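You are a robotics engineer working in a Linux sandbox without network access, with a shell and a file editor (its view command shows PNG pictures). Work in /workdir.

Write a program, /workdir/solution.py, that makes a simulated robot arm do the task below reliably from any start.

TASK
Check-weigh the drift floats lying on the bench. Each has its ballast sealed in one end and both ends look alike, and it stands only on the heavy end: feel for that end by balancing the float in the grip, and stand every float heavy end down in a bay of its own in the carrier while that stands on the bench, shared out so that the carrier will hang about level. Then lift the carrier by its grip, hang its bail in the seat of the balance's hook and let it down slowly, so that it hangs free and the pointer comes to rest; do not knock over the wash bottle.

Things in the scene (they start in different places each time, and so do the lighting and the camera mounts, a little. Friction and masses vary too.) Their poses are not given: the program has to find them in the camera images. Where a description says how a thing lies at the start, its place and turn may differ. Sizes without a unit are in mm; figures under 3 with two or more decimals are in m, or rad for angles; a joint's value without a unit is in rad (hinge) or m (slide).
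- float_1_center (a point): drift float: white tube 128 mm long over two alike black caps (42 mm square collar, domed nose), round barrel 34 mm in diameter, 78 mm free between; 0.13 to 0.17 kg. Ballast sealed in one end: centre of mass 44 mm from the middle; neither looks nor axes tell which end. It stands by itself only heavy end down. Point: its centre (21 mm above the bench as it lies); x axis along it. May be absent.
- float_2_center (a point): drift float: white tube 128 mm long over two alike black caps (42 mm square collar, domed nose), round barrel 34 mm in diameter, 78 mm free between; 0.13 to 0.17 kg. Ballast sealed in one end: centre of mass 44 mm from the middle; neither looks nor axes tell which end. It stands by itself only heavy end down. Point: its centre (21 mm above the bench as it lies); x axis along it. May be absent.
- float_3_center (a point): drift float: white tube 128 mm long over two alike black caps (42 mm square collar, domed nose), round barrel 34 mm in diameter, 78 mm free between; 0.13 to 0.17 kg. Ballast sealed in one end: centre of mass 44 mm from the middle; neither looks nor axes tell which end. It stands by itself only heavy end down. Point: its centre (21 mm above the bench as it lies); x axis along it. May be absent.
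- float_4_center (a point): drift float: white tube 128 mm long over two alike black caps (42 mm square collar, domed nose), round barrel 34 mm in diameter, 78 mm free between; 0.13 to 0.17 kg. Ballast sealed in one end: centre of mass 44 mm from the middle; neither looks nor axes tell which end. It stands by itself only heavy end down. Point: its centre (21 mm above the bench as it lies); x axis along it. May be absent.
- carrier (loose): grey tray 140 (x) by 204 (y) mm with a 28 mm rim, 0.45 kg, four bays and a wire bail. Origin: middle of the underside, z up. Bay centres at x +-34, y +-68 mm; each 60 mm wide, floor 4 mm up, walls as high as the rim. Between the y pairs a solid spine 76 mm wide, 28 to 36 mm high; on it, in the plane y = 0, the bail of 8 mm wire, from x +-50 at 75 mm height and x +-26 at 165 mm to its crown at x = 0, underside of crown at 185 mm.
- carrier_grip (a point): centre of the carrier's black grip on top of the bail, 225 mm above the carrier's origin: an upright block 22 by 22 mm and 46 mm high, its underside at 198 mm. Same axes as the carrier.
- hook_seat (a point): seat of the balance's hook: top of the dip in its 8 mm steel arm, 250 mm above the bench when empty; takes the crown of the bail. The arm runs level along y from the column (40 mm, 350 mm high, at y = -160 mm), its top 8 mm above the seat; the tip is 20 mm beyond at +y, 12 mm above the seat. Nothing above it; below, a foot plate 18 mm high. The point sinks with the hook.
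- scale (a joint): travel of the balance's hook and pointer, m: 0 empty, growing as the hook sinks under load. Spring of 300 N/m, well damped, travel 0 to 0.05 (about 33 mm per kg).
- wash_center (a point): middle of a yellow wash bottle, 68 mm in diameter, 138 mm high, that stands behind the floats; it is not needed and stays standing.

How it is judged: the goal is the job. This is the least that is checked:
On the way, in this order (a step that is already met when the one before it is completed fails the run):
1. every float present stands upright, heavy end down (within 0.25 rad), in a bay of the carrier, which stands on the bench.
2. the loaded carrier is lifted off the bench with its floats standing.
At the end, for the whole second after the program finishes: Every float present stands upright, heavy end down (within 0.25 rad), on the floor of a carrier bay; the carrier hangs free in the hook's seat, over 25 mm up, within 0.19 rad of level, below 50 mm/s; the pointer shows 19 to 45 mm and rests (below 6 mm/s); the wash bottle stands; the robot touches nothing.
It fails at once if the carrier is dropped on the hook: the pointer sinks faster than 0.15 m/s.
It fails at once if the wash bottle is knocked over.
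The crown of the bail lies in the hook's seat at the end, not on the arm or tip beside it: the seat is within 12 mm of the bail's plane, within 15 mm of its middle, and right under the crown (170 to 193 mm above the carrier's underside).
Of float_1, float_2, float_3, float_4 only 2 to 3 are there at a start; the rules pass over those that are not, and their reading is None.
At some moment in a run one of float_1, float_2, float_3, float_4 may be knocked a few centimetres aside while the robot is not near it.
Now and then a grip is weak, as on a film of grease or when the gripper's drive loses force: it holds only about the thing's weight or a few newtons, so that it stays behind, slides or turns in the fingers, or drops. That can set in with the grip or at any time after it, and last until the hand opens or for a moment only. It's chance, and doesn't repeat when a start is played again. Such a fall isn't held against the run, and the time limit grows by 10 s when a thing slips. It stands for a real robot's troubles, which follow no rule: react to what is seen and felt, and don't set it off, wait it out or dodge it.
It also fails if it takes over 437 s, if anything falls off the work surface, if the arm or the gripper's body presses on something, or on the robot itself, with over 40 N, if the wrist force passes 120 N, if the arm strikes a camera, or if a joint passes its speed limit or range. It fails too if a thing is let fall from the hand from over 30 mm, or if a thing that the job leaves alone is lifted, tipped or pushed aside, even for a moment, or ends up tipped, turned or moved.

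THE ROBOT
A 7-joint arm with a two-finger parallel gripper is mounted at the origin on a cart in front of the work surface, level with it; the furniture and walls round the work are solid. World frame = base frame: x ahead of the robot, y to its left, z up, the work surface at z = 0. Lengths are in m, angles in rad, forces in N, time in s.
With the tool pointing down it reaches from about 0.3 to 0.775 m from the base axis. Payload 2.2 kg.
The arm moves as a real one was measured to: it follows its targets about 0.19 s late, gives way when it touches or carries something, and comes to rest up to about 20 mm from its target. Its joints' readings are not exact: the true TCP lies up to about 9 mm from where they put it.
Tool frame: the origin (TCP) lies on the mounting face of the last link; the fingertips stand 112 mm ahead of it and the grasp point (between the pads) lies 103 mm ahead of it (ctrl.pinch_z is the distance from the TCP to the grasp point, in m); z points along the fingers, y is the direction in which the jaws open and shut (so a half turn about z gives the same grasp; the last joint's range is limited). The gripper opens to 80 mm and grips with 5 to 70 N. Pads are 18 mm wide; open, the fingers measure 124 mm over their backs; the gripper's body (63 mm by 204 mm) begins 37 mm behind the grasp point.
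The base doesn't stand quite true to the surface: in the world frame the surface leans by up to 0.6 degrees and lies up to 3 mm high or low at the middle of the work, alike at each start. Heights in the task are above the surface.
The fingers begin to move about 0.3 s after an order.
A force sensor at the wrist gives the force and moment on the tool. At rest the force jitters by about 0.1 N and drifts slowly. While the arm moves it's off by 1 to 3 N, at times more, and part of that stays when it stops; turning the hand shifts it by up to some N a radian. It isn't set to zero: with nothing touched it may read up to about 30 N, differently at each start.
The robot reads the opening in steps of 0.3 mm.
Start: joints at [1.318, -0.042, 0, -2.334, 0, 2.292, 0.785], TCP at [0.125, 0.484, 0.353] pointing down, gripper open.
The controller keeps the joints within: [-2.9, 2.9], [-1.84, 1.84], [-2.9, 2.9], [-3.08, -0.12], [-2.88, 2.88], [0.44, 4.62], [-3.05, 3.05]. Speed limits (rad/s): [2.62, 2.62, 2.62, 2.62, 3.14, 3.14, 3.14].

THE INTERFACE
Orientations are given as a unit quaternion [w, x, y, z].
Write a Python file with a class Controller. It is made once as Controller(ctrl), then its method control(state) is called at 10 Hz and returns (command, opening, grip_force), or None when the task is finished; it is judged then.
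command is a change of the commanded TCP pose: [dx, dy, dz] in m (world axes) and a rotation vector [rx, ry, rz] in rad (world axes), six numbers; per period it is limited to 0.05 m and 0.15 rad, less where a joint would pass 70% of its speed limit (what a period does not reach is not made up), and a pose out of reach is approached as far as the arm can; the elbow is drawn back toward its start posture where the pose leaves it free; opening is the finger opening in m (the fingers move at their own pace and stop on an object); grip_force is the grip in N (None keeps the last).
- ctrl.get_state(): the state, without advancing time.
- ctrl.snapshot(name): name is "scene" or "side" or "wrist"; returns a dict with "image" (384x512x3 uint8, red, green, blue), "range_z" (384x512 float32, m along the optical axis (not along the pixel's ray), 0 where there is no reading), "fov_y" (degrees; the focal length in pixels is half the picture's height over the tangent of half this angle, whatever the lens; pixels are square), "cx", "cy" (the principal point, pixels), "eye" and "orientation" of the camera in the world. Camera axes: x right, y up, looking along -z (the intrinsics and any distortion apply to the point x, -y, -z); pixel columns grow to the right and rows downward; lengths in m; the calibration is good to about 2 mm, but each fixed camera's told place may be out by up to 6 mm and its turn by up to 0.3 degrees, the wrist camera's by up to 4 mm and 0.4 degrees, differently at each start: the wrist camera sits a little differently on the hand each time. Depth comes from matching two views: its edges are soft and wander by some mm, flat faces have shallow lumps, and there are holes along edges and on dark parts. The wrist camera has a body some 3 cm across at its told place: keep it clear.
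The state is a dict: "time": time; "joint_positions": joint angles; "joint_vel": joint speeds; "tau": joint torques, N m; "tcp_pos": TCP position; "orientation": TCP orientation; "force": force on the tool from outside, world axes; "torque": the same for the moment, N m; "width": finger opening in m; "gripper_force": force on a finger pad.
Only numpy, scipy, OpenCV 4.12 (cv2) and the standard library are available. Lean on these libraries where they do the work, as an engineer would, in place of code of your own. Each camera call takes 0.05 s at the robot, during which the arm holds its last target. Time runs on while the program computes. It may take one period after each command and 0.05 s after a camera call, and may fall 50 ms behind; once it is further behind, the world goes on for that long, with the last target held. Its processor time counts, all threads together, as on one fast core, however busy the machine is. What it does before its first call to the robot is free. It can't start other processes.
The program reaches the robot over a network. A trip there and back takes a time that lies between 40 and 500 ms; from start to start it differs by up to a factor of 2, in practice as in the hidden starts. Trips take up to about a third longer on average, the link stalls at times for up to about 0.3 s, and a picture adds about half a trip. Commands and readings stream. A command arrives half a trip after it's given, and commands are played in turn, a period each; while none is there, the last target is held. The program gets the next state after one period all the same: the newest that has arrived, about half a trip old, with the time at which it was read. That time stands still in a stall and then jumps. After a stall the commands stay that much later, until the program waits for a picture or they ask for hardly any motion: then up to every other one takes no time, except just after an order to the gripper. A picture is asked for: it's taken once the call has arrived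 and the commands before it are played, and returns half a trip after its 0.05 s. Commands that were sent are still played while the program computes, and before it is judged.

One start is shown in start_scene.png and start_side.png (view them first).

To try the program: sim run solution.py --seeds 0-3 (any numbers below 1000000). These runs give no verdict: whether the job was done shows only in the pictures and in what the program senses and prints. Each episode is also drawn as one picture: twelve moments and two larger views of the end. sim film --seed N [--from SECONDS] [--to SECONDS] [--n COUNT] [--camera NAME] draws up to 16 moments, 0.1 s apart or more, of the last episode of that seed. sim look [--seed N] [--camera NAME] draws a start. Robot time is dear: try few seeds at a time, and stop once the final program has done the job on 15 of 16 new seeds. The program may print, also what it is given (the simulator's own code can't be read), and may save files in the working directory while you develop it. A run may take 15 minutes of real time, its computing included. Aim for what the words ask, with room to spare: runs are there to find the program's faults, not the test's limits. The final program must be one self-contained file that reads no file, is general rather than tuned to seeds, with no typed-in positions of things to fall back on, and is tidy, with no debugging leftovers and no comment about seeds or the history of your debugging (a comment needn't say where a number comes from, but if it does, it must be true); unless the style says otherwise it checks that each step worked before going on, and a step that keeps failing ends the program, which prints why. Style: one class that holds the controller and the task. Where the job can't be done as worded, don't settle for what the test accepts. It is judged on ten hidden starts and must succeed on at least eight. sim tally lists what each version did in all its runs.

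View /workdir/start_scene.png

View /workdir/start_side.png

```bash
cd /workdir; ls -la; sim --help; sim run --help; sim look --help; sim film --help; nproc; python3 -c "import numpy, scipy, cv2; print(numpy.__version__, scipy.__version__, cv2.__version__)"; python3 -c "import matplotlib"
```

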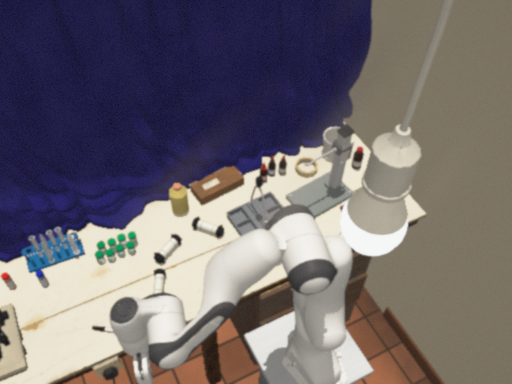

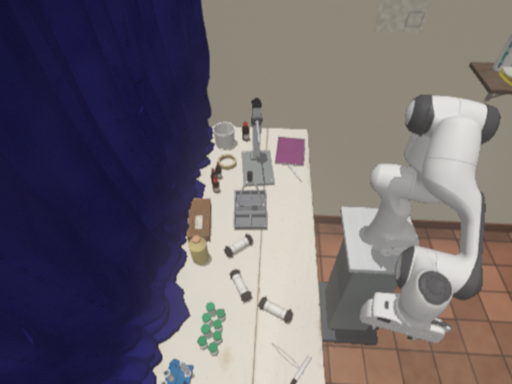

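```text
total 520
drwxr-xr-x  3 agent agent   4096 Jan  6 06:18 .
drwxr-xr-x 23 root  root    4096 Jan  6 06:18 ..
drwxr-xr-x  2 agent agent   4096 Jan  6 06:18 pics
-rw-r--r--  1 agent agent 301518 Jan  1  1970 start_scene.png
-rw-r--r--  1 agent agent 213103 Jan  1  1970 start_side.png
usage: sim [-h] {run,look,film,tally} ...

positional arguments:
  {run,look,film,tally}

options:
  -h, --help            show this help message and exit
usage: sim run [-h] [--seeds SEEDS] [--film] program

positional arguments:
  program

options:
  -h, --help     show this help message and exit
  --seeds SEEDS
  --film
usage: sim look [-h] [--seed SEED] [--camera CAMERA]

options:
  -h, --help       show this help message and exit
  --seed SEED
  --camera CAMERA
usage: sim film [-h] [--seed SEED] [--from START] [--to STOP] [--n N]
                [--camera CAMERA]

options:
  -h, --help       show this help message and exit
  --seed SEED
  --from START
  --to STOP
  --n N
  --camera CAMERA
4
2.3.5 1.16.1 4.12.0
Traceback (most recent call last):
  File "<string>", line 1, in <module>
    import matplotlib
ModuleNotFoundError: No module named 'matplotlib'
```

```bash
cd /workdir; sim look --seed 1; sim look --seed 2 --camera side; sim look --seed 1 --camera wrist; ls pics; sim tally
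```

```text
picture: /workdir/pics/look_1.png
picture: /workdir/pics/look_2.png
picture: /workdir/pics/look_3.png
look_1.png
look_2.png
look_3.png
no runs yet
```

View /workdir/pics/look_1.png

View /workdir/pics/look_2.png

View /workdir/pics/look_3.png

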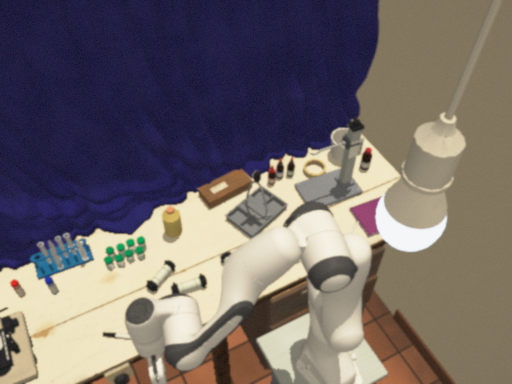

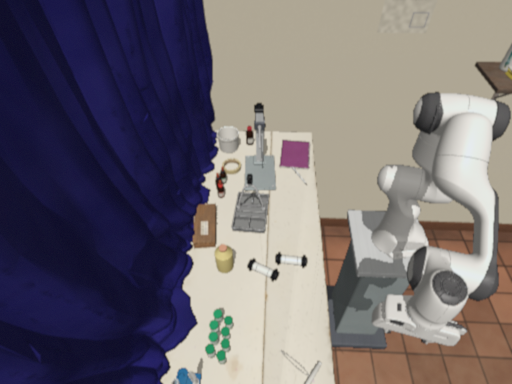

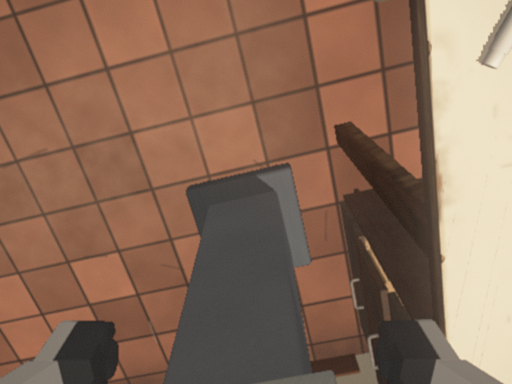

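```bash
cd /workdir; mkdir -p dev data; cat > dev/explore1.py <<'EOF'
import numpy as np, pickle, time
from scipy.spatial.transform import Rotation as Rot
def R_of(q): return Rot.from_quat([q[1],q[2],q[3],q[0]]).as_matrix()
def down(yaw):
    c,s=np.cos(yaw),np.sin(yaw)
    return np.array([[c,s,0],[s,-c,0],[0,0,-1.]])
class Controller:
    def __init__(s,ctrl):
        s.c=ctrl; s.st=ctrl.get_state(); print(s.st, ctrl.pinch_z, [a for a in dir(ctrl) if not a.startswith('_')])
        s.p=np.array(s.st['tcp_pos']); s.R=R_of(s.st['orientation']); print(s.R)
        s.log=[]; s.snaps=[]; s.g=s.run()
    def control(s,st):
        s.st=st; s.log.append((st,s.p.copy(),s.R.copy()))
        try: return next(s.g)
        except StopIteration:
            pickle.dump((s.log,s.snaps),open('/workdir/data/e1_%d.pkl'%int(time.time()*1000%1e8),'wb')); return None
    def move(s,p,R,v=0.2):
        p=np.array(p); p0=s.p.copy(); R0=s.R.copy(); rv=Rot.from_matrix(R@R0.T).as_rotvec()
        n=int(max(np.linalg.norm(p-p0)/v,np.linalg.norm(rv)/0.6)*15)+2
        for i in range(1,n+1):
            u=i/n; u=u*u*(3-2*u)
            pn=p0+(p-p0)*u; Rn=Rot.from_rotvec(rv*u).as_matrix()@R0
            d=np.r_[pn-s.p,Rot.from_matrix(Rn@s.R.T).as_rotvec()]; s.p=pn; s.R=Rn
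            yield d,0.08,None
        for i in range(15): yield np.zeros(6),0.08,None
        print(s.st['time'],'err',np.round(s.st['tcp_pos']-s.p,4),np.round(Rot.from_matrix(R_of(s.st['orientation'])@s.R.T).as_rotvec(),4),np.round(s.st['joint_positions'],2),np.round(s.st['force'],2),np.round(s.st['torque'],3))
    def snap(s,n):
        d=s.c.snapshot(n); s.snaps.append((n,d,s.st)); print(n,{k:v for k,v in d.items() if k not in('image','range_z')})
    def run(s):
        for n in('scene','side','wrist'): s.snap(n)
        yield from s.move([0.35,0.35,0.48],down(0.5))
        for n in('scene','side','wrist'): s.snap(n)
        for y in (0.25,0.0,-0.25):
            yield from s.move([0.45,y,0.50],down(0))
            s.snap('wrist')
        yield from s.move([0.45,0.2,0.33],down(0))
        s.snap('wrist')
EOF
sim run dev/explore1.py --seeds 0
```

```text
seed 0: ran (27.02 s)
  peaks (forces smoothed over 0.04 s; joint_speed as a share of its limit): {'wrist_N': 0.81, 'joint_speed': 0.12}
  printed:
    {'time': 0.0, 'joint_positions': array([ 1.31789899e+00, -3.33408915e-02,  1.02417339e-04, -2.33365255e+00,
           -3.05768366e-06,  2.29258591e+00,  7.85402194e-01]), 'joint_vel': array([-6.51922187e-04, -3.92835569e-04, -3.64162837e-04, -3.65446750e-04,
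            5.84983086e-04,  1.09820010e-03,  7.25958504e-05]), 'tau': array([ 4.00524499e-02, -2.79291312e+01,  1.73281077e-02,  2.14071002e+01,
            4.68684595e-01,  2.50064720e+00, -6.44012012e-02]), 'tcp_pos': array([0.12514286, 0.48444658, 0.34946215]), 'orientation': array([ 0.0023676 ,  0.79059961,  0.61232126, -0.00305225]), 'force': array([  4.47550726,   8.68970916, -14.56086218]), 'torque': array([ 0.23422429, -0.28121554, -0.097731  ]), 'gripper_force': 0.0, 'width': 0.08056} 0.1034 ['MotionError', 'get_state', 'pinch_z', 'snapshot']
    [[ 2.50106705e-01  9.68216362e-01 -1.92674784e-03]
     [ 9.68187456e-01 -2.50114126e-01 -7.48155359e-03]
     [-7.72566946e-03  5.73362276e-06 -9.99970157e-01]]
    scene {'fov_y': 40.14752927547995, 'cx': 251.96180692149446, 'cy': 200.78027724067462, 'eye': array([-0.51983364,  0.50496942,  1.63151824]), 'orientation': array([-0.47058488, -0.17167605,  0.28422197,  0.81749317])}
    side {'fov_y': 59.79355956203349, 'cx': 256.45638356391817, 'cy': 199.03085999505754, 'eye': array([0.47237356, 0.82696001, 1.13771824]), 'orientation': array([-0.02599867, -0.0144204 ,  0.36287554,  0.93136323])}
    wrist {'fov_y': 53.79326443430791, 'cx': 250.29140701163763, 'cy': 194.9717543645459, 'eye': array([0.14480413, 0.56434196, 0.3279228 ]), 'orientation': array([ 0.97299304, -0.19341538,  0.02468661, -0.12355407])}
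    5.575 err [ 0.0013 -0.001  -0.0038] [ 0.0149 -0.0131  0.0172] [ 0.92 -0.2  -0.13 -2.17 -0.03  2.    1.07] [  7.66   6.65 -14.79] [ 0.068 -0.285 -0.093]
    scene {'fov_y': 40.14752927547995, 'cx': 251.96180692149446, 'cy': 200.78027724067462, 'eye': array([-0.51983364,  0.50496942,  1.63151824]), 'orientation': array([-0.47058488, -0.17167605,  0.28422197,  0.81749317])}
    side {'fov_y': 59.79355956203349, 'cx': 256.45638356391817, 'cy': 199.03085999505754, 'eye': array([0.47237356, 0.82696001, 1.13771824]), 'orientation': array([-0.02599867, -0.0144204 ,  0.36287554,  0.93136323])}
    wrist {'fov_y': 53.79326443430791, 'cx': 250.29140701163763, 'cy': 194.9717543645459, 'eye': array([0.4228475 , 0.39065425, 0.45724505]), 'orientation': array([ 0.8499135 , -0.15598904,  0.09225947, -0.49477536])}
    10.425 err [ 0.0002 -0.0019 -0.0037] [ 0.0042 -0.0204  0.019 ] [ 0.63 -0.15 -0.12 -2.07 -0.03  1.95  1.29] [  8.75   4.1  -14.25] [ 0.014 -0.256 -0.064]
    wrist {'fov_y': 53.79326443430791, 'cx': 250.29140701163763, 'cy': 194.9717543645459, 'eye': array([0.53299288, 0.25056695, 0.47719345]), 'orientation': array([ 0.70200224, -0.12812319,  0.1272853 , -0.68889459])}
    14.5917 err [ 0.009   0.0002 -0.0014] [-0.017  -0.0112 -0.011 ] [ 0.19 -0.32 -0.17 -2.24 -0.08  1.93  0.85] [  8.59   4.34 -14.65] [ 0.031 -0.256 -0.067]
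    wrist {'fov_y': 53.79326443430791, 'cx': 250.29140701163763, 'cy': 194.9717543645459, 'eye': array([ 5.41205892e-01, -1.78056356e-04,  4.78816302e-01]), 'orientation': array([-0.68999405,  0.13635185, -0.12622609,  0.69955941])}
    18.7417 err [-0.0008  0.0011 -0.0029] [-0.0149 -0.0028 -0.0102] [-0.28 -0.15 -0.21 -2.07 -0.05  1.93  0.32] [  8.54   3.99 -14.31] [ 0.021 -0.272 -0.072]
    wrist {'fov_y': 53.79326443430791, 'cx': 250.29140701163763, 'cy': 194.9717543645459, 'eye': array([ 0.5317391 , -0.24912206,  0.47639202]), 'orientation': array([-0.68970035,  0.13874066, -0.12992405,  0.69870179])}
    24.7583 err [-0.0024 -0.0038 -0.0006] [0.0043 0.0109 0.0137] [ 0.21 -0.03  0.2  -2.39  0.02  2.35  1.17] [  8.31   4.34 -14.6 ] [ 0.005 -0.314 -0.072]
    wrist {'fov_y': 53.79326443430791, 'cx': 250.29140701163763, 'cy': 194.9717543645459, 'eye': array([0.52977963, 0.19832646, 0.30769491]), 'orientation': array([ 0.69842953, -0.13825165,  0.13953048, -0.68819613])}
seed 0 drawn, picture: /workdir/pics/film_1_0.png
1 run
```

```bash
cd /workdir; cat > dev/util.py <<'EOF'
import numpy as np, pickle, cv2, glob, os
from scipy.spatial.transform import Rotation as Rot
def R_of(q): return Rot.from_quat([q[1],q[2],q[3],q[0]]).as_matrix()
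def cloud(d):
    z=d['range_z']; h,w=z.shape; f=h/2/np.tan(np.radians(d['fov_y'])/2)
    u,v=np.meshgrid(np.arange(w),np.arange(h))
    P=np.stack([(u-d['cx'])/f*z,-(v-d['cy'])/f*z,-z],-1)
    return P@R_of(d['orientation']).T+d['eye']
def hviz(d,lo=-0.02,hi=0.3):
    P=cloud(d); im=cv2.applyColorMap(np.clip((P[...,2]-lo)/(hi-lo)*255,0,255).astype(np.uint8),cv2.COLORMAP_TURBO); im[d['range_z']==0]=0
    return im
def latest(p): return pickle.load(open(max(glob.glob('/workdir/data/'+p),key=os.path.getmtime),'rb'))
EOF
cat > dev/v1.py <<'EOF'
from util import *
log,snaps=latest('e1*')
rows=[np.hstack([d['image'][...,::-1],hviz(d)]) for n,d,s in snaps]
cv2.imwrite('/workdir/pics/a.png',np.vstack([np.hstack(rows[3:5]),np.hstack(rows[6:8]),np.hstack(rows[8:10])]))
for n,d,s in snaps:
    if n=='wrist':
        R=R_of(s['orientation']); print(R.T@(d['eye']-s['tcp_pos']), np.round(R.T@R_of(d['orientation']),3).tolist())
EOF
cd dev; python3 v1.py
```

View /workdir/pics/a.png

View /workdir/pics/film_1_0.png

```text
[ 0.08243753 -0.00094673  0.02090308] [[0.0, 0.927, 0.375], [1.0, -0.0, 0.0], [0.0, 0.375, -0.927]]
[ 0.08238533 -0.00067292  0.02051345] [[-0.001, 0.927, 0.374], [1.0, 0.003, -0.003], [-0.004, 0.374, -0.927]]
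[ 0.08245068 -0.000842    0.02078051] [[-0.001, 0.927, 0.374], [1.0, 0.001, -0.001], [-0.002, 0.374, -0.927]]
[ 0.08202189 -0.0009111   0.02066137] [[0.0, 0.927, 0.375], [1.0, -0.001, 0.0], [0.0, 0.375, -0.927]]
[ 0.08244965 -0.00097336  0.0209766 ] [[0.0, 0.927, 0.376], [1.0, -0.0, 0.0], [0.0, 0.376, -0.927]]
[ 0.08244435 -0.00094041  0.02078845] [[0.0, 0.927, 0.375], [1.0, -0.0, 0.0], [0.0, 0.375, -0.927]]
```

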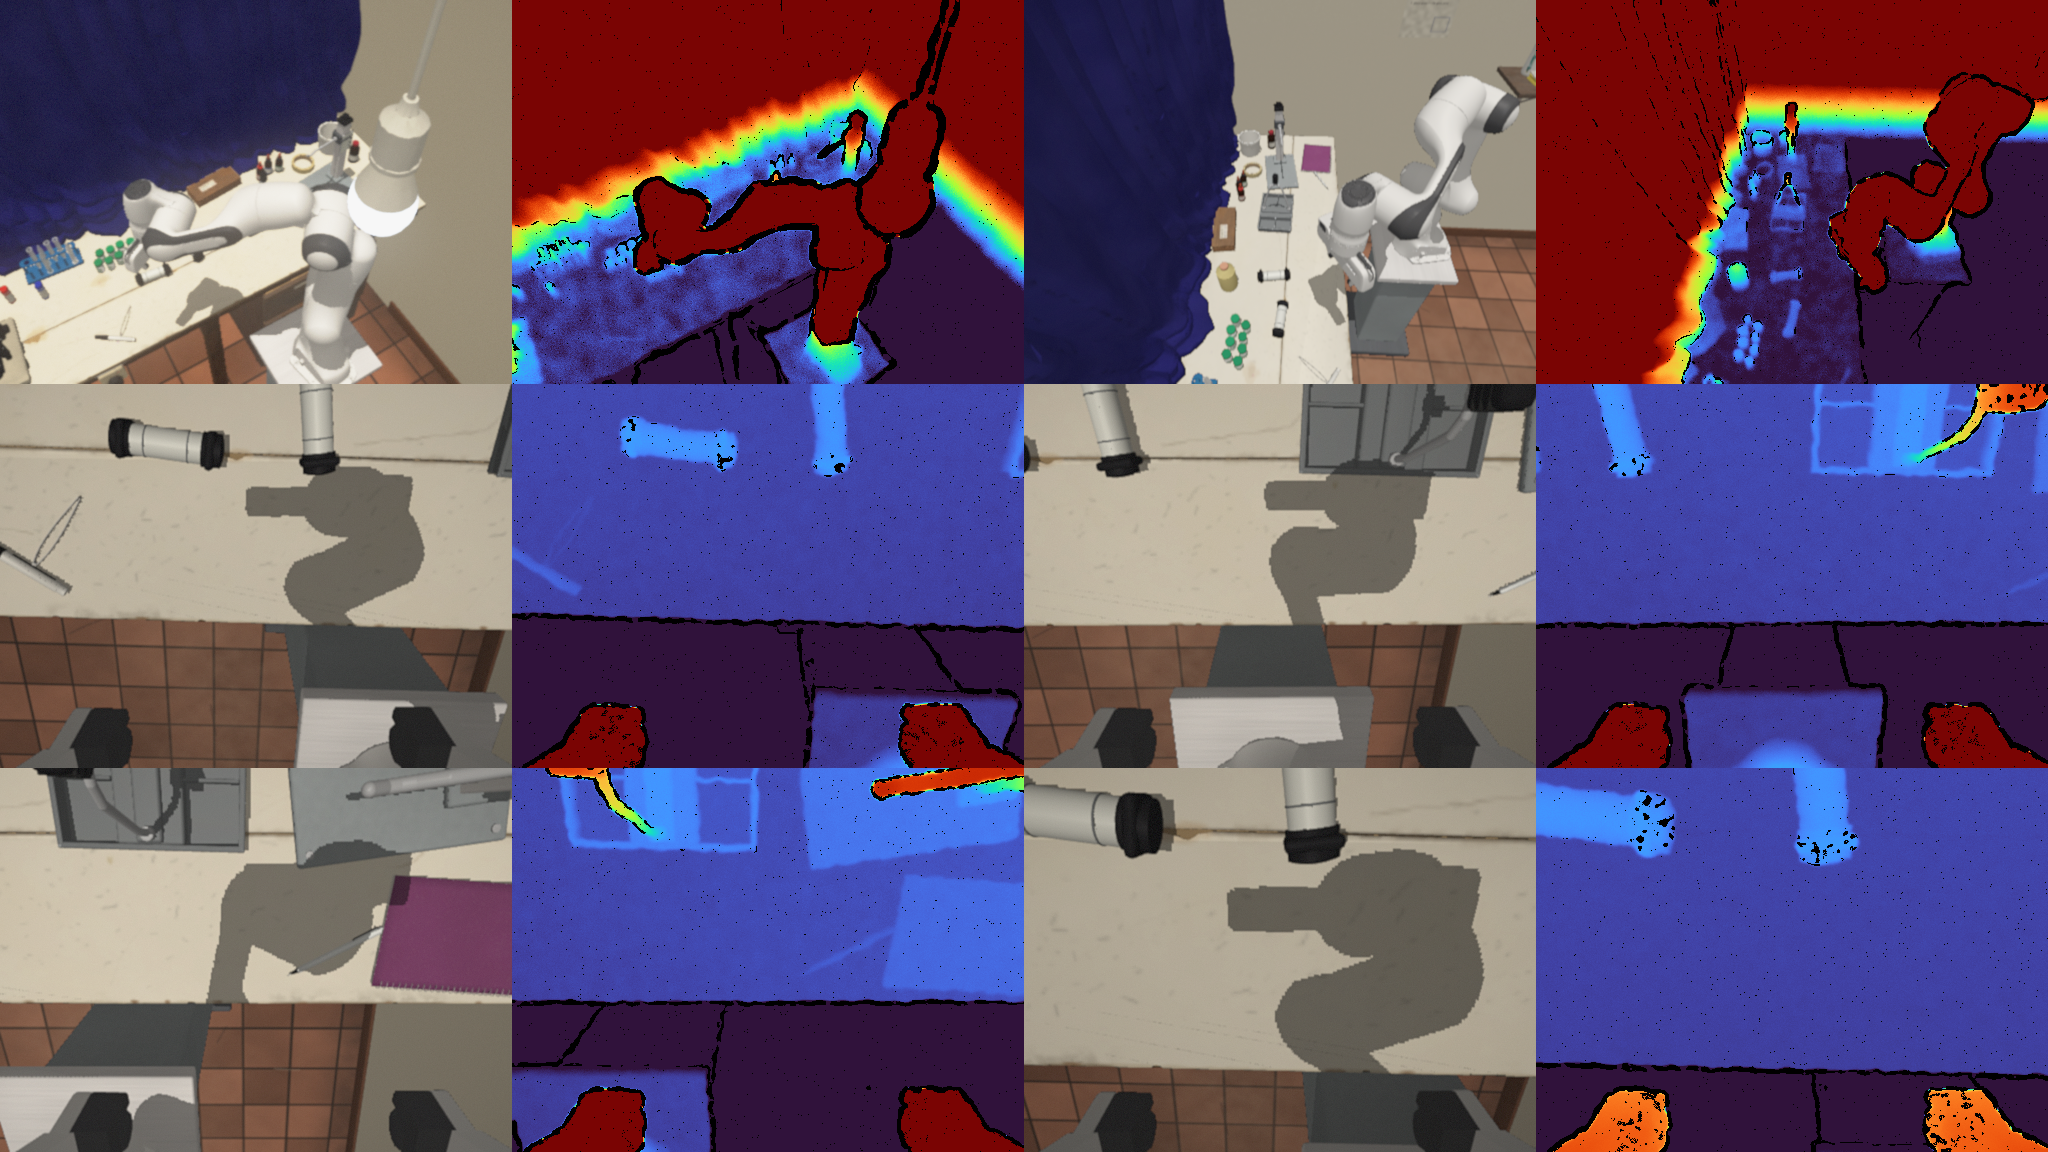

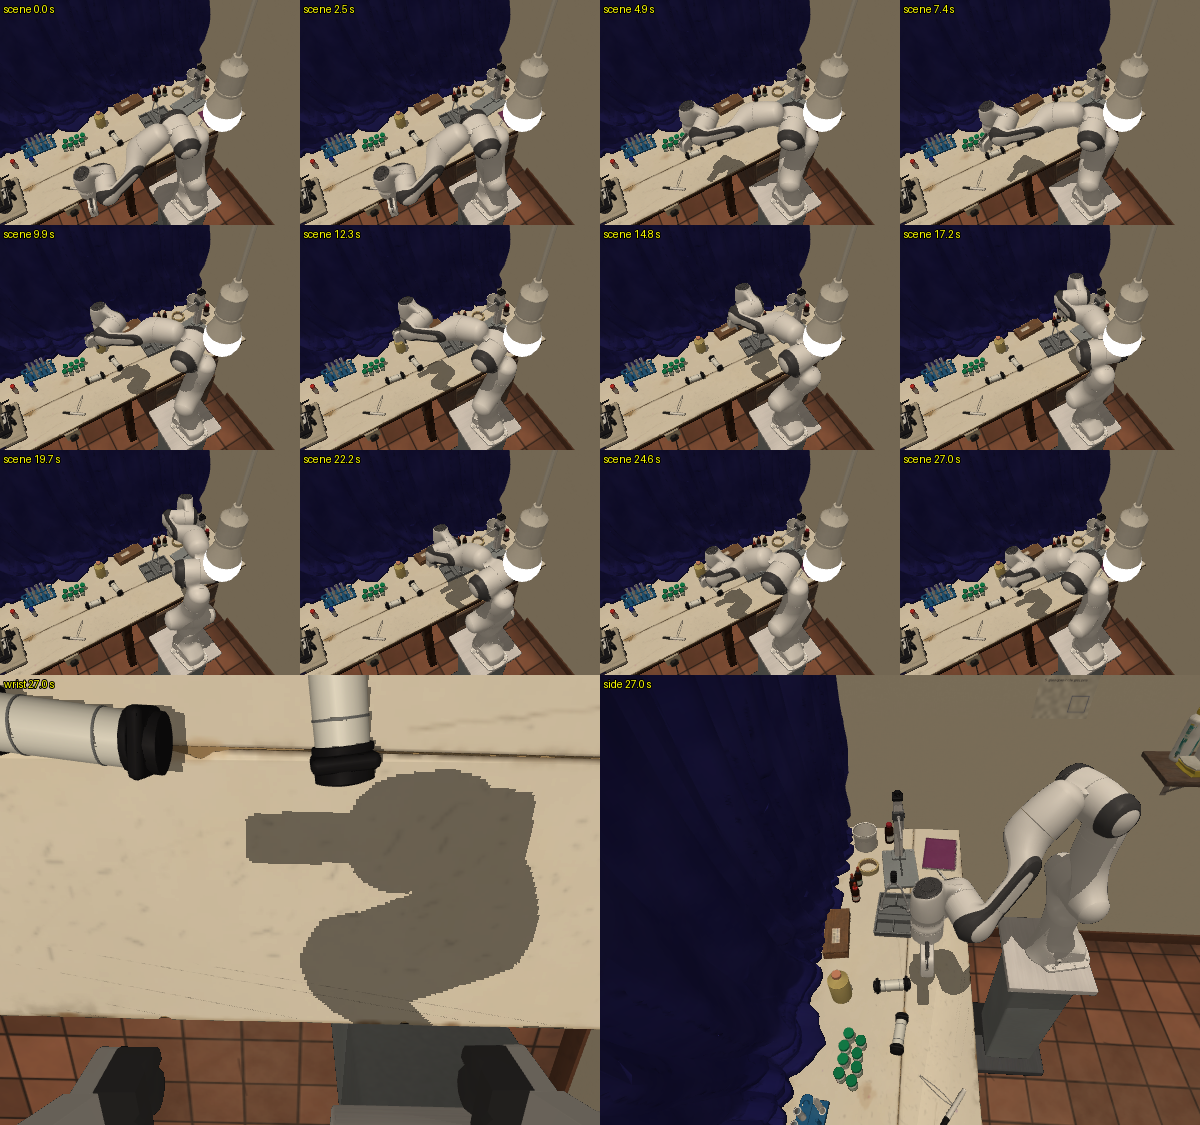

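```bash
cd /workdir; cat >> dev/util.py <<'EOF'
DH=[(0,.333,0),(0,0,-np.pi/2),(0,.316,np.pi/2),(.0825,0,np.pi/2),(-.0825,.384,-np.pi/2),(0,0,np.pi/2),(.088,0,np.pi/2)]
def fk(q):
    T=np.eye(4);Ts=[]
    for (a,d,al),t in zip(DH,q):
        ca,sa,c,s=np.cos(al),np.sin(al),np.cos(t),np.sin(t)
        T=T@np.array([[c,-s,0,a],[s*ca,c*ca,-sa,-d*sa],[s*sa,c*sa,ca,d*ca],[0,0,0,1]]);Ts.append(T)
    F=np.eye(4);F[:3,:3]=Rot.from_euler('z',-np.pi/4).as_matrix();F[2,3]=.107
    return T@F,Ts
EOF
cat > dev/v2.py <<'EOF'
from util import *
np.set_printoptions(suppress=True,precision=4,linewidth=200)
log,snaps=latest('e1*')
for st,p,R in log[::40]:
    T,_=fk(st['joint_positions']); print(T[:3,3]-st['tcp_pos'],Rot.from_matrix(T[:3,:3]@R_of(st['orientation']).T).as_rotvec())
for st,p,R in log[70:125]: print('%.2f'%st['time'],p,st['tcp_pos']-p,st['force'],st['torque'])
EOF
cd dev; python3 v2.py; cd ..
cat > dev/explore2.py <<'EOF'
exec(open('/workdir/dev/explore1.py').read())
EOF
python3 - <<'EOF'
s=open('/workdir/dev/explore1.py').read()
s=s[:s.index('    def run(s):')].replace('e1_','e2_').replace("print(s.st, ctrl.pinch_z, [a for a in dir(ctrl) if not a.startswith('_')])","").replace("; print(s.R)","").replace("; print(n,{k:v for k,v in d.items() if k not in('image','range_z')})","").replace('range(15)','range(8)').replace('v=0.2','v=0.3')
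s+='''    def run(s):
        s.snap('side')
        R=Rot.from_euler('y',-0.384).as_matrix()@down(0)
        for y in (0.28,0.0,-0.28):
            yield from s.move([0.46,y,0.52],R)
            s.snap('wrist')
'''
open('/workdir/dev/explore2.py','w').write(s)
EOF
sim run dev/explore2.py --seeds 1-6
```

```text
[ 0. -0.  0.] [0. 0. 0.]
[ 0. -0. -0.] [-0. -0.  0.]
[ 0. -0. -0.] [-0.  0.  0.]
[-0. -0.  0.] [-0. -0.  0.]
[-0. -0.  0.] [0. 0. 0.]
11.39 [0.45   0.2348 0.5   ] [ 0.0002  0.0132 -0.0037] [  8.4815   4.1405 -14.1545] [ 0.0198 -0.2432 -0.07  ]
11.45 [0.45  0.224 0.5  ] [ 0.0002  0.024  -0.0037] [  8.323    4.3457 -14.3326] [ 0.0261 -0.2449 -0.068 ]
11.59 [0.45   0.2109 0.5   ] [ 0.0002  0.0371 -0.0037] [  8.3826   4.3926 -14.0711] [ 0.0247 -0.2463 -0.0684]
11.68 [0.45  0.196 0.5  ] [ 0.0003  0.0517 -0.0037] [  8.2463   3.9248 -14.1048] [ 0.0362 -0.2341 -0.0601]
11.78 [0.45   0.1796 0.5   ] [ 0.0012  0.0661 -0.0038] [  8.7684   4.0694 -14.1836] [ 0.0604 -0.2378 -0.0592]
11.88 [0.45  0.162 0.5  ] [ 0.0031  0.0797 -0.0041] [  7.984    3.8964 -14.9581] [ 0.0724 -0.2462 -0.0673]
11.96 [0.45   0.1437 0.5   ] [ 0.0051  0.0936 -0.0042] [  9.3657   4.0313 -14.8115] [ 0.0335 -0.2374 -0.0806]
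12.04 [0.45  0.125 0.5  ] [ 0.0076  0.1067 -0.0042] [  8.4121   4.226  -14.8133] [ 0.0605 -0.2657 -0.0676]
12.18 [0.45   0.1063 0.5   ] [ 0.0106  0.1128 -0.0039] [  8.9877   4.5692 -14.9357] [ 0.0814 -0.2678 -0.0797]
12.26 [0.45  0.088 0.5  ] [ 0.012   0.1198 -0.0039] [  8.6075   6.0707 -14.5055] [ 0.0819 -0.2679 -0.0644]
12.38 [0.45   0.0704 0.5   ] [ 0.0132  0.1183 -0.0035] [  8.3628   4.7105 -15.6229] [ 0.0334 -0.2754 -0.0698]
12.48 [0.45  0.054 0.5  ] [ 0.0136  0.1152 -0.0029] [  7.8163   5.4363 -14.0217] [ 0.018  -0.2961 -0.0713]
12.59 [0.45   0.0391 0.5   ] [ 0.0136  0.1096 -0.0024] [  8.1657   5.0012 -14.4985] [ 0.0196 -0.2757 -0.0681]
12.65 [0.45  0.026 0.5  ] [ 0.0135  0.1114 -0.0022] [  8.6552   4.4779 -13.9807] [ 0.0155 -0.2779 -0.0694]
12.79 [0.45   0.0152 0.5   ] [ 0.013   0.0947 -0.0019] [  7.5442   4.7021 -14.5131] [ 0.0029 -0.2688 -0.076 ]
12.86 [0.45  0.007 0.5  ] [ 0.0127  0.0902 -0.0018] [  7.9157   3.9547 -14.9052] [-0.0044 -0.2733 -0.0717]
12.98 [0.45   0.0018 0.5   ] [ 0.0122  0.0726 -0.0018] [  8.5689   3.091  -13.8357] [-0.0169 -0.2687 -0.0616]
13.08 [0.45 0.   0.5 ] [ 0.0118  0.0575 -0.0018] [  9.8391   3.9973 -14.0469] [-0.0063 -0.2704 -0.0627]
13.17 [0.45 0.   0.5 ] [ 0.0114  0.0446 -0.0018] [  8.3117   3.8408 -13.7811] [-0.0112 -0.2545 -0.0677]
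13.28 [0.45 0.   0.5 ] [ 0.011   0.0298 -0.0018] [  8.0369   4.4724 -15.6053] [-0.0285 -0.2701 -0.0787]
13.38 [0.45 0.   0.5 ] [ 0.0107  0.018  -0.0018] [  8.876    3.7817 -14.9311] [-0.0298 -0.2595 -0.0722]
13.48 [0.45 0.   0.5 ] [ 0.0104  0.01   -0.0018] [  7.7602   4.4031 -14.4329] [-0.0256 -0.2579 -0.0758]
13.57 [0.45 0.   0.5 ] [ 0.0104  0.0051 -0.0019] [  8.1271   4.1491 -14.6854] [-0.0309 -0.2651 -0.0728]
13.67 [0.45 0.   0.5 ] [ 0.0103  0.0013 -0.002 ] [  8.7602   3.7434 -14.5798] [-0.0411 -0.2716 -0.0766]
13.78 [0.45 0.   0.5 ] [ 0.0102 -0.0002 -0.0021] [  8.6062   4.0448 -14.2474] [-0.0195 -0.2568 -0.0735]
13.89 [0.45 0.   0.5 ] [ 0.01    0.0001 -0.002 ] [  8.6337   4.1854 -14.6878] [ 0.0115 -0.2676 -0.0673]
13.97 [0.45 0.   0.5 ] [ 0.0098  0.0006 -0.0019] [  8.0835   4.242  -13.8541] [ 0.0189 -0.25   -0.0565]
14.05 [0.45 0.   0.5 ] [ 0.0097  0.0008 -0.0018] [  8.2679   4.4962 -14.4577] [ 0.0223 -0.2569 -0.0715]
14.18 [0.45 0.   0.5 ] [ 0.0095  0.0008 -0.0017] [  8.5612   4.3408 -14.2932] [ 0.0285 -0.2748 -0.0671]
14.28 [0.45 0.   0.5 ] [ 0.0093  0.0005 -0.0016] [  8.4633   4.2404 -14.4908] [ 0.0372 -0.2652 -0.0757]
14.38 [0.45 0.   0.5 ] [ 0.0092  0.0003 -0.0016] [  8.5355   3.9015 -14.5619] [ 0.0301 -0.251  -0.0667]
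14.48 [0.45 0.   0.5 ] [ 0.0091  0.0002 -0.0015] [  8.4507   4.1966 -14.3393] [ 0.0326 -0.2579 -0.0648]
14.59 [0.45 0.   0.5 ] [ 0.009   0.0002 -0.0014] [  8.5909   4.3446 -14.6485] [ 0.0313 -0.2556 -0.0667]
15.36 [ 0.45   -0.0018  0.5   ] [ 0.0084  0.0019 -0.0011] [  8.5912   3.9746 -14.4733] [ 0.0252 -0.2721 -0.0587]
15.46 [ 0.45  -0.007  0.5  ] [ 0.0084  0.0071 -0.0011] [  8.7316   4.1851 -14.2126] [ 0.0402 -0.264  -0.0782]
15.55 [ 0.45   -0.0152  0.5   ] [ 0.0084  0.0152 -0.0012] [  8.5359   3.8666 -14.6092] [ 0.0428 -0.267  -0.0694]
15.66 [ 0.45  -0.026  0.5  ] [ 0.0084  0.0261 -0.0012] [  8.5983   4.0757 -14.708 ] [ 0.0405 -0.2693 -0.0619]
15.75 [ 0.45   -0.0391  0.5   ] [ 0.0084  0.0391 -0.0012] [  8.6369   3.9723 -14.6285] [ 0.0457 -0.2711 -0.0696]
15.84 [ 0.45  -0.054  0.5  ] [ 0.0084  0.0537 -0.0011] [  8.6328   4.5735 -14.626 ] [ 0.0704 -0.2656 -0.0691]
15.95 [ 0.45   -0.0704  0.5   ] [ 0.0084  0.0678 -0.0011] [  8.6782   5.0677 -14.5678] [ 0.0929 -0.2669 -0.0581]
16.05 [ 0.45  -0.088  0.5  ] [ 0.0083  0.0803 -0.0011] [  8.6821   3.6762 -14.4413] [ 0.0521 -0.2689 -0.0579]
16.16 [ 0.45   -0.1063  0.5   ] [ 0.0081  0.091  -0.0011] [  8.5958   4.4589 -14.4148] [ 0.0754 -0.2646 -0.0605]
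16.26 [ 0.45  -0.125  0.5  ] [ 0.0077  0.1003 -0.0012] [  8.9862   4.2279 -14.8756] [ 0.0761 -0.2636 -0.066 ]
16.35 [ 0.45   -0.1437  0.5   ] [ 0.007   0.1076 -0.0014] [  8.9493   3.8891 -14.4309] [ 0.0734 -0.267  -0.064 ]
16.40 [ 0.45  -0.162  0.5  ] [ 0.0065  0.1186 -0.0015] [  7.385    3.6164 -13.8742] [ 0.0594 -0.273  -0.0669]
16.55 [ 0.45   -0.1796  0.5   ] [ 0.0038  0.1125 -0.0021] [  7.9729   4.4236 -14.66  ] [ 0.0226 -0.2689 -0.0695]
16.63 [ 0.45  -0.196  0.5  ] [ 0.0018  0.1156 -0.0024] [  8.9985   4.5299 -14.6503] [ 0.0307 -0.2704 -0.0598]
16.73 [ 0.45   -0.2109  0.5   ] [-0.0005  0.1151 -0.0027] [  8.4327   5.8059 -14.8256] [ 0.0226 -0.2559 -0.076 ]
16.86 [ 0.45  -0.224  0.5  ] [-0.0028  0.1042 -0.0024] [  9.1874   3.4796 -13.9998] [-0.003  -0.2563 -0.072 ]
16.94 [ 0.45   -0.2348  0.5   ] [-0.0035  0.0995 -0.0021] [  8.5865   3.3818 -14.9516] [-0.0133 -0.2595 -0.0776]
17.06 [ 0.45  -0.243  0.5  ] [-0.0041  0.0863 -0.002 ] [  8.9247   2.8191 -13.6925] [-0.0256 -0.2598 -0.0687]
17.17 [ 0.45   -0.2482  0.5   ] [-0.0042  0.0725 -0.0021] [  8.4443   4.454  -13.3603] [-0.0245 -0.2467 -0.0811]
17.25 [ 0.45 -0.25  0.5 ] [-0.0042  0.0605 -0.0022] [  8.2212   3.7313 -13.8592] [-0.0193 -0.2635 -0.0694]
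17.35 [ 0.45 -0.25  0.5 ] [-0.0041  0.0453 -0.0024] [  8.3612   3.7329 -15.276 ] [-0.0255 -0.2581 -0.0629]
17.46 [ 0.45 -0.25  0.5 ] [-0.0038  0.0308 -0.0026] [  8.5063   4.1297 -15.2893] [-0.0286 -0.2539 -0.0684]
seed 1: ran (12.48 s)
  peaks (forces smoothed over 0.04 s; joint_speed as a share of its limit): {'wrist_N': 0.84, 'joint_speed': 0.21}
  printed:
    4.7333 err [-0.0003 -0.002  -0.0036] [ 0.0094 -0.0091  0.0241] [ 0.67 -0.16 -0.11 -2.12 -0.27  2.29  1.47] [-3.67 -8.29 -4.81] [ 0.021  0.634 -0.155]
    7.65 err [0.0068 0.0006 0.0002] [-0.0139  0.0147 -0.0133] [ 0.3  -0.39 -0.27 -2.34 -0.18  2.32  0.92] [-3.59 -8.2  -4.6 ] [ 0.066  0.593 -0.155]
    10.5083 err [ 0.0002  0.0012 -0.0039] [-0.0148 -0.0098 -0.015 ] [-0.07 -0.17 -0.46 -2.12  0.14  2.31  0.18] [-3.17 -8.07 -4.67] [ 0.066  0.622 -0.149]
seed 2: ran (13.16 s)
  peaks (forces smoothed over 0.04 s; joint_speed as a share of its limit): {'wrist_N': 1.31, 'joint_speed': 0.21}
  printed:
    4.825 err [-0.0002 -0.0021 -0.0036] [ 0.0102 -0.0085  0.0242] [ 0.67 -0.16 -0.11 -2.12 -0.27  2.29  1.47] [ -1.71  -3.69 -12.82] [ 0.203  0.503 -0.018]
    7.9 err [ 0.0073 -0.0004 -0.0001] [-0.0145  0.0149 -0.0142] [ 0.31 -0.39 -0.28 -2.33 -0.19  2.32  0.93] [ -2.48  -4.15 -12.75] [ 0.254  0.453 -0.029]
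    10.9583 err [-0.0004  0.0002 -0.0042] [-0.0148 -0.0098 -0.0155] [-0.05 -0.17 -0.48 -2.12  0.14  2.31  0.18] [ -1.65  -4.24 -12.52] [ 0.238  0.488 -0.01 ]
seed 3: ran (12.77 s)
  peaks (forces smoothed over 0.04 s; joint_speed as a share of its limit): {'wrist_N': 0.95, 'joint_speed': 0.21}
  printed:
    4.7417 err [-0.0003 -0.002  -0.0036] [ 0.0098 -0.0088  0.0241] [ 0.67 -0.16 -0.11 -2.12 -0.27  2.29  1.47] [ 4.02 -1.24  0.58] [-0.029  0.509 -0.012]
    7.7167 err [0.0069 0.0002 0.0001] [-0.0141  0.0147 -0.0136] [ 0.31 -0.39 -0.28 -2.34 -0.18  2.32  0.93] [ 3.92 -1.61  0.42] [ 0.021  0.475 -0.006]
    10.7083 err [-0.      0.001  -0.0038] [-0.0147 -0.0099 -0.015 ] [-0.07 -0.17 -0.46 -2.12  0.14  2.31  0.18] [ 4.24 -1.21  0.59] [ 0.019  0.518 -0.013]
seed 4: ran (13.2 s)
  peaks (forces smoothed over 0.04 s; joint_speed as a share of its limit): {'wrist_N': 0.92, 'joint_speed': 0.21}
  printed:
    4.8583 err [-0.0002 -0.0023 -0.0036] [ 0.0108 -0.0081  0.0244] [ 0.68 -0.16 -0.12 -2.12 -0.27  2.29  1.47] [-10.25   2.11  -3.55] [ 0.07   0.896 -0.076]
    8.0083 err [ 0.007  -0.0001  0.    ] [-0.0142  0.0148 -0.0139] [ 0.31 -0.39 -0.28 -2.33 -0.19  2.32  0.93] [-10.22   2.64  -3.82] [ 0.145  0.845 -0.072]
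    11.025 err [-0.0002  0.0004 -0.0042] [-0.0148 -0.0097 -0.0154] [-0.06 -0.17 -0.47 -2.12  0.14  2.31  0.18] [-10.24   2.55  -3.7 ] [ 0.123  0.883 -0.063]
seed 5: ran (12.35 s)
  peaks (forces smoothed over 0.04 s; joint_speed as a share of its limit): {'wrist_N': 0.88, 'joint_speed': 0.21}
  printed:
    4.7 err [-0.0003 -0.0019 -0.0036] [ 0.0093 -0.0092  0.0241] [ 0.67 -0.16 -0.11 -2.12 -0.27  2.29  1.47] [  2.49 -11.28  -1.35] [-0.784  0.372 -0.078]
    7.5833 err [0.0067 0.0006 0.0002] [-0.0139  0.0146 -0.0133] [ 0.3  -0.39 -0.27 -2.34 -0.18  2.32  0.92] [  2.75 -11.18  -1.67] [-0.753  0.337 -0.087]
    10.4667 err [ 0.0002  0.0014 -0.0037] [-0.0147 -0.0099 -0.0148] [-0.08 -0.17 -0.45 -2.12  0.14  2.31  0.18] [  2.79 -10.8   -1.8 ] [-0.762  0.374 -0.104]
seed 6: ran (12.52 s)
  peaks (forces smoothed over 0.04 s; joint_speed as a share of its limit): {'wrist_N': 0.94, 'joint_speed': 0.21}
  printed:
    4.7083 err [-0.0002 -0.0021 -0.0036] [ 0.01   -0.0086  0.0242] [ 0.67 -0.16 -0.11 -2.12 -0.27  2.29  1.47] [-3.04  8.54  2.52] [ 0.227  0.677 -0.157]
    7.7167 err [0.0067 0.0006 0.0002] [-0.0138  0.0146 -0.0132] [ 0.3  -0.39 -0.27 -2.34 -0.18  2.32  0.92] [-2.48  8.43  2.98] [ 0.256  0.649 -0.16 ]
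    10.6 err [ 0.0001  0.0012 -0.0037] [-0.0147 -0.0099 -0.0149] [-0.08 -0.17 -0.45 -2.12  0.14  2.31  0.18] [-2.77  8.39  2.81] [ 0.239  0.684 -0.159]
seed 1 drawn, picture: /workdir/pics/film_7_1.png
seed 2 drawn, picture: /workdir/pics/film_7_2.png
seed 3 drawn, picture: /workdir/pics/film_7_3.png
seed 4 drawn, picture: /workdir/pics/film_7_4.png
seed 5 drawn, picture: /workdir/pics/film_7_5.png
seed 6 drawn, picture: /workdir/pics/film_7_6.png
6 run
```

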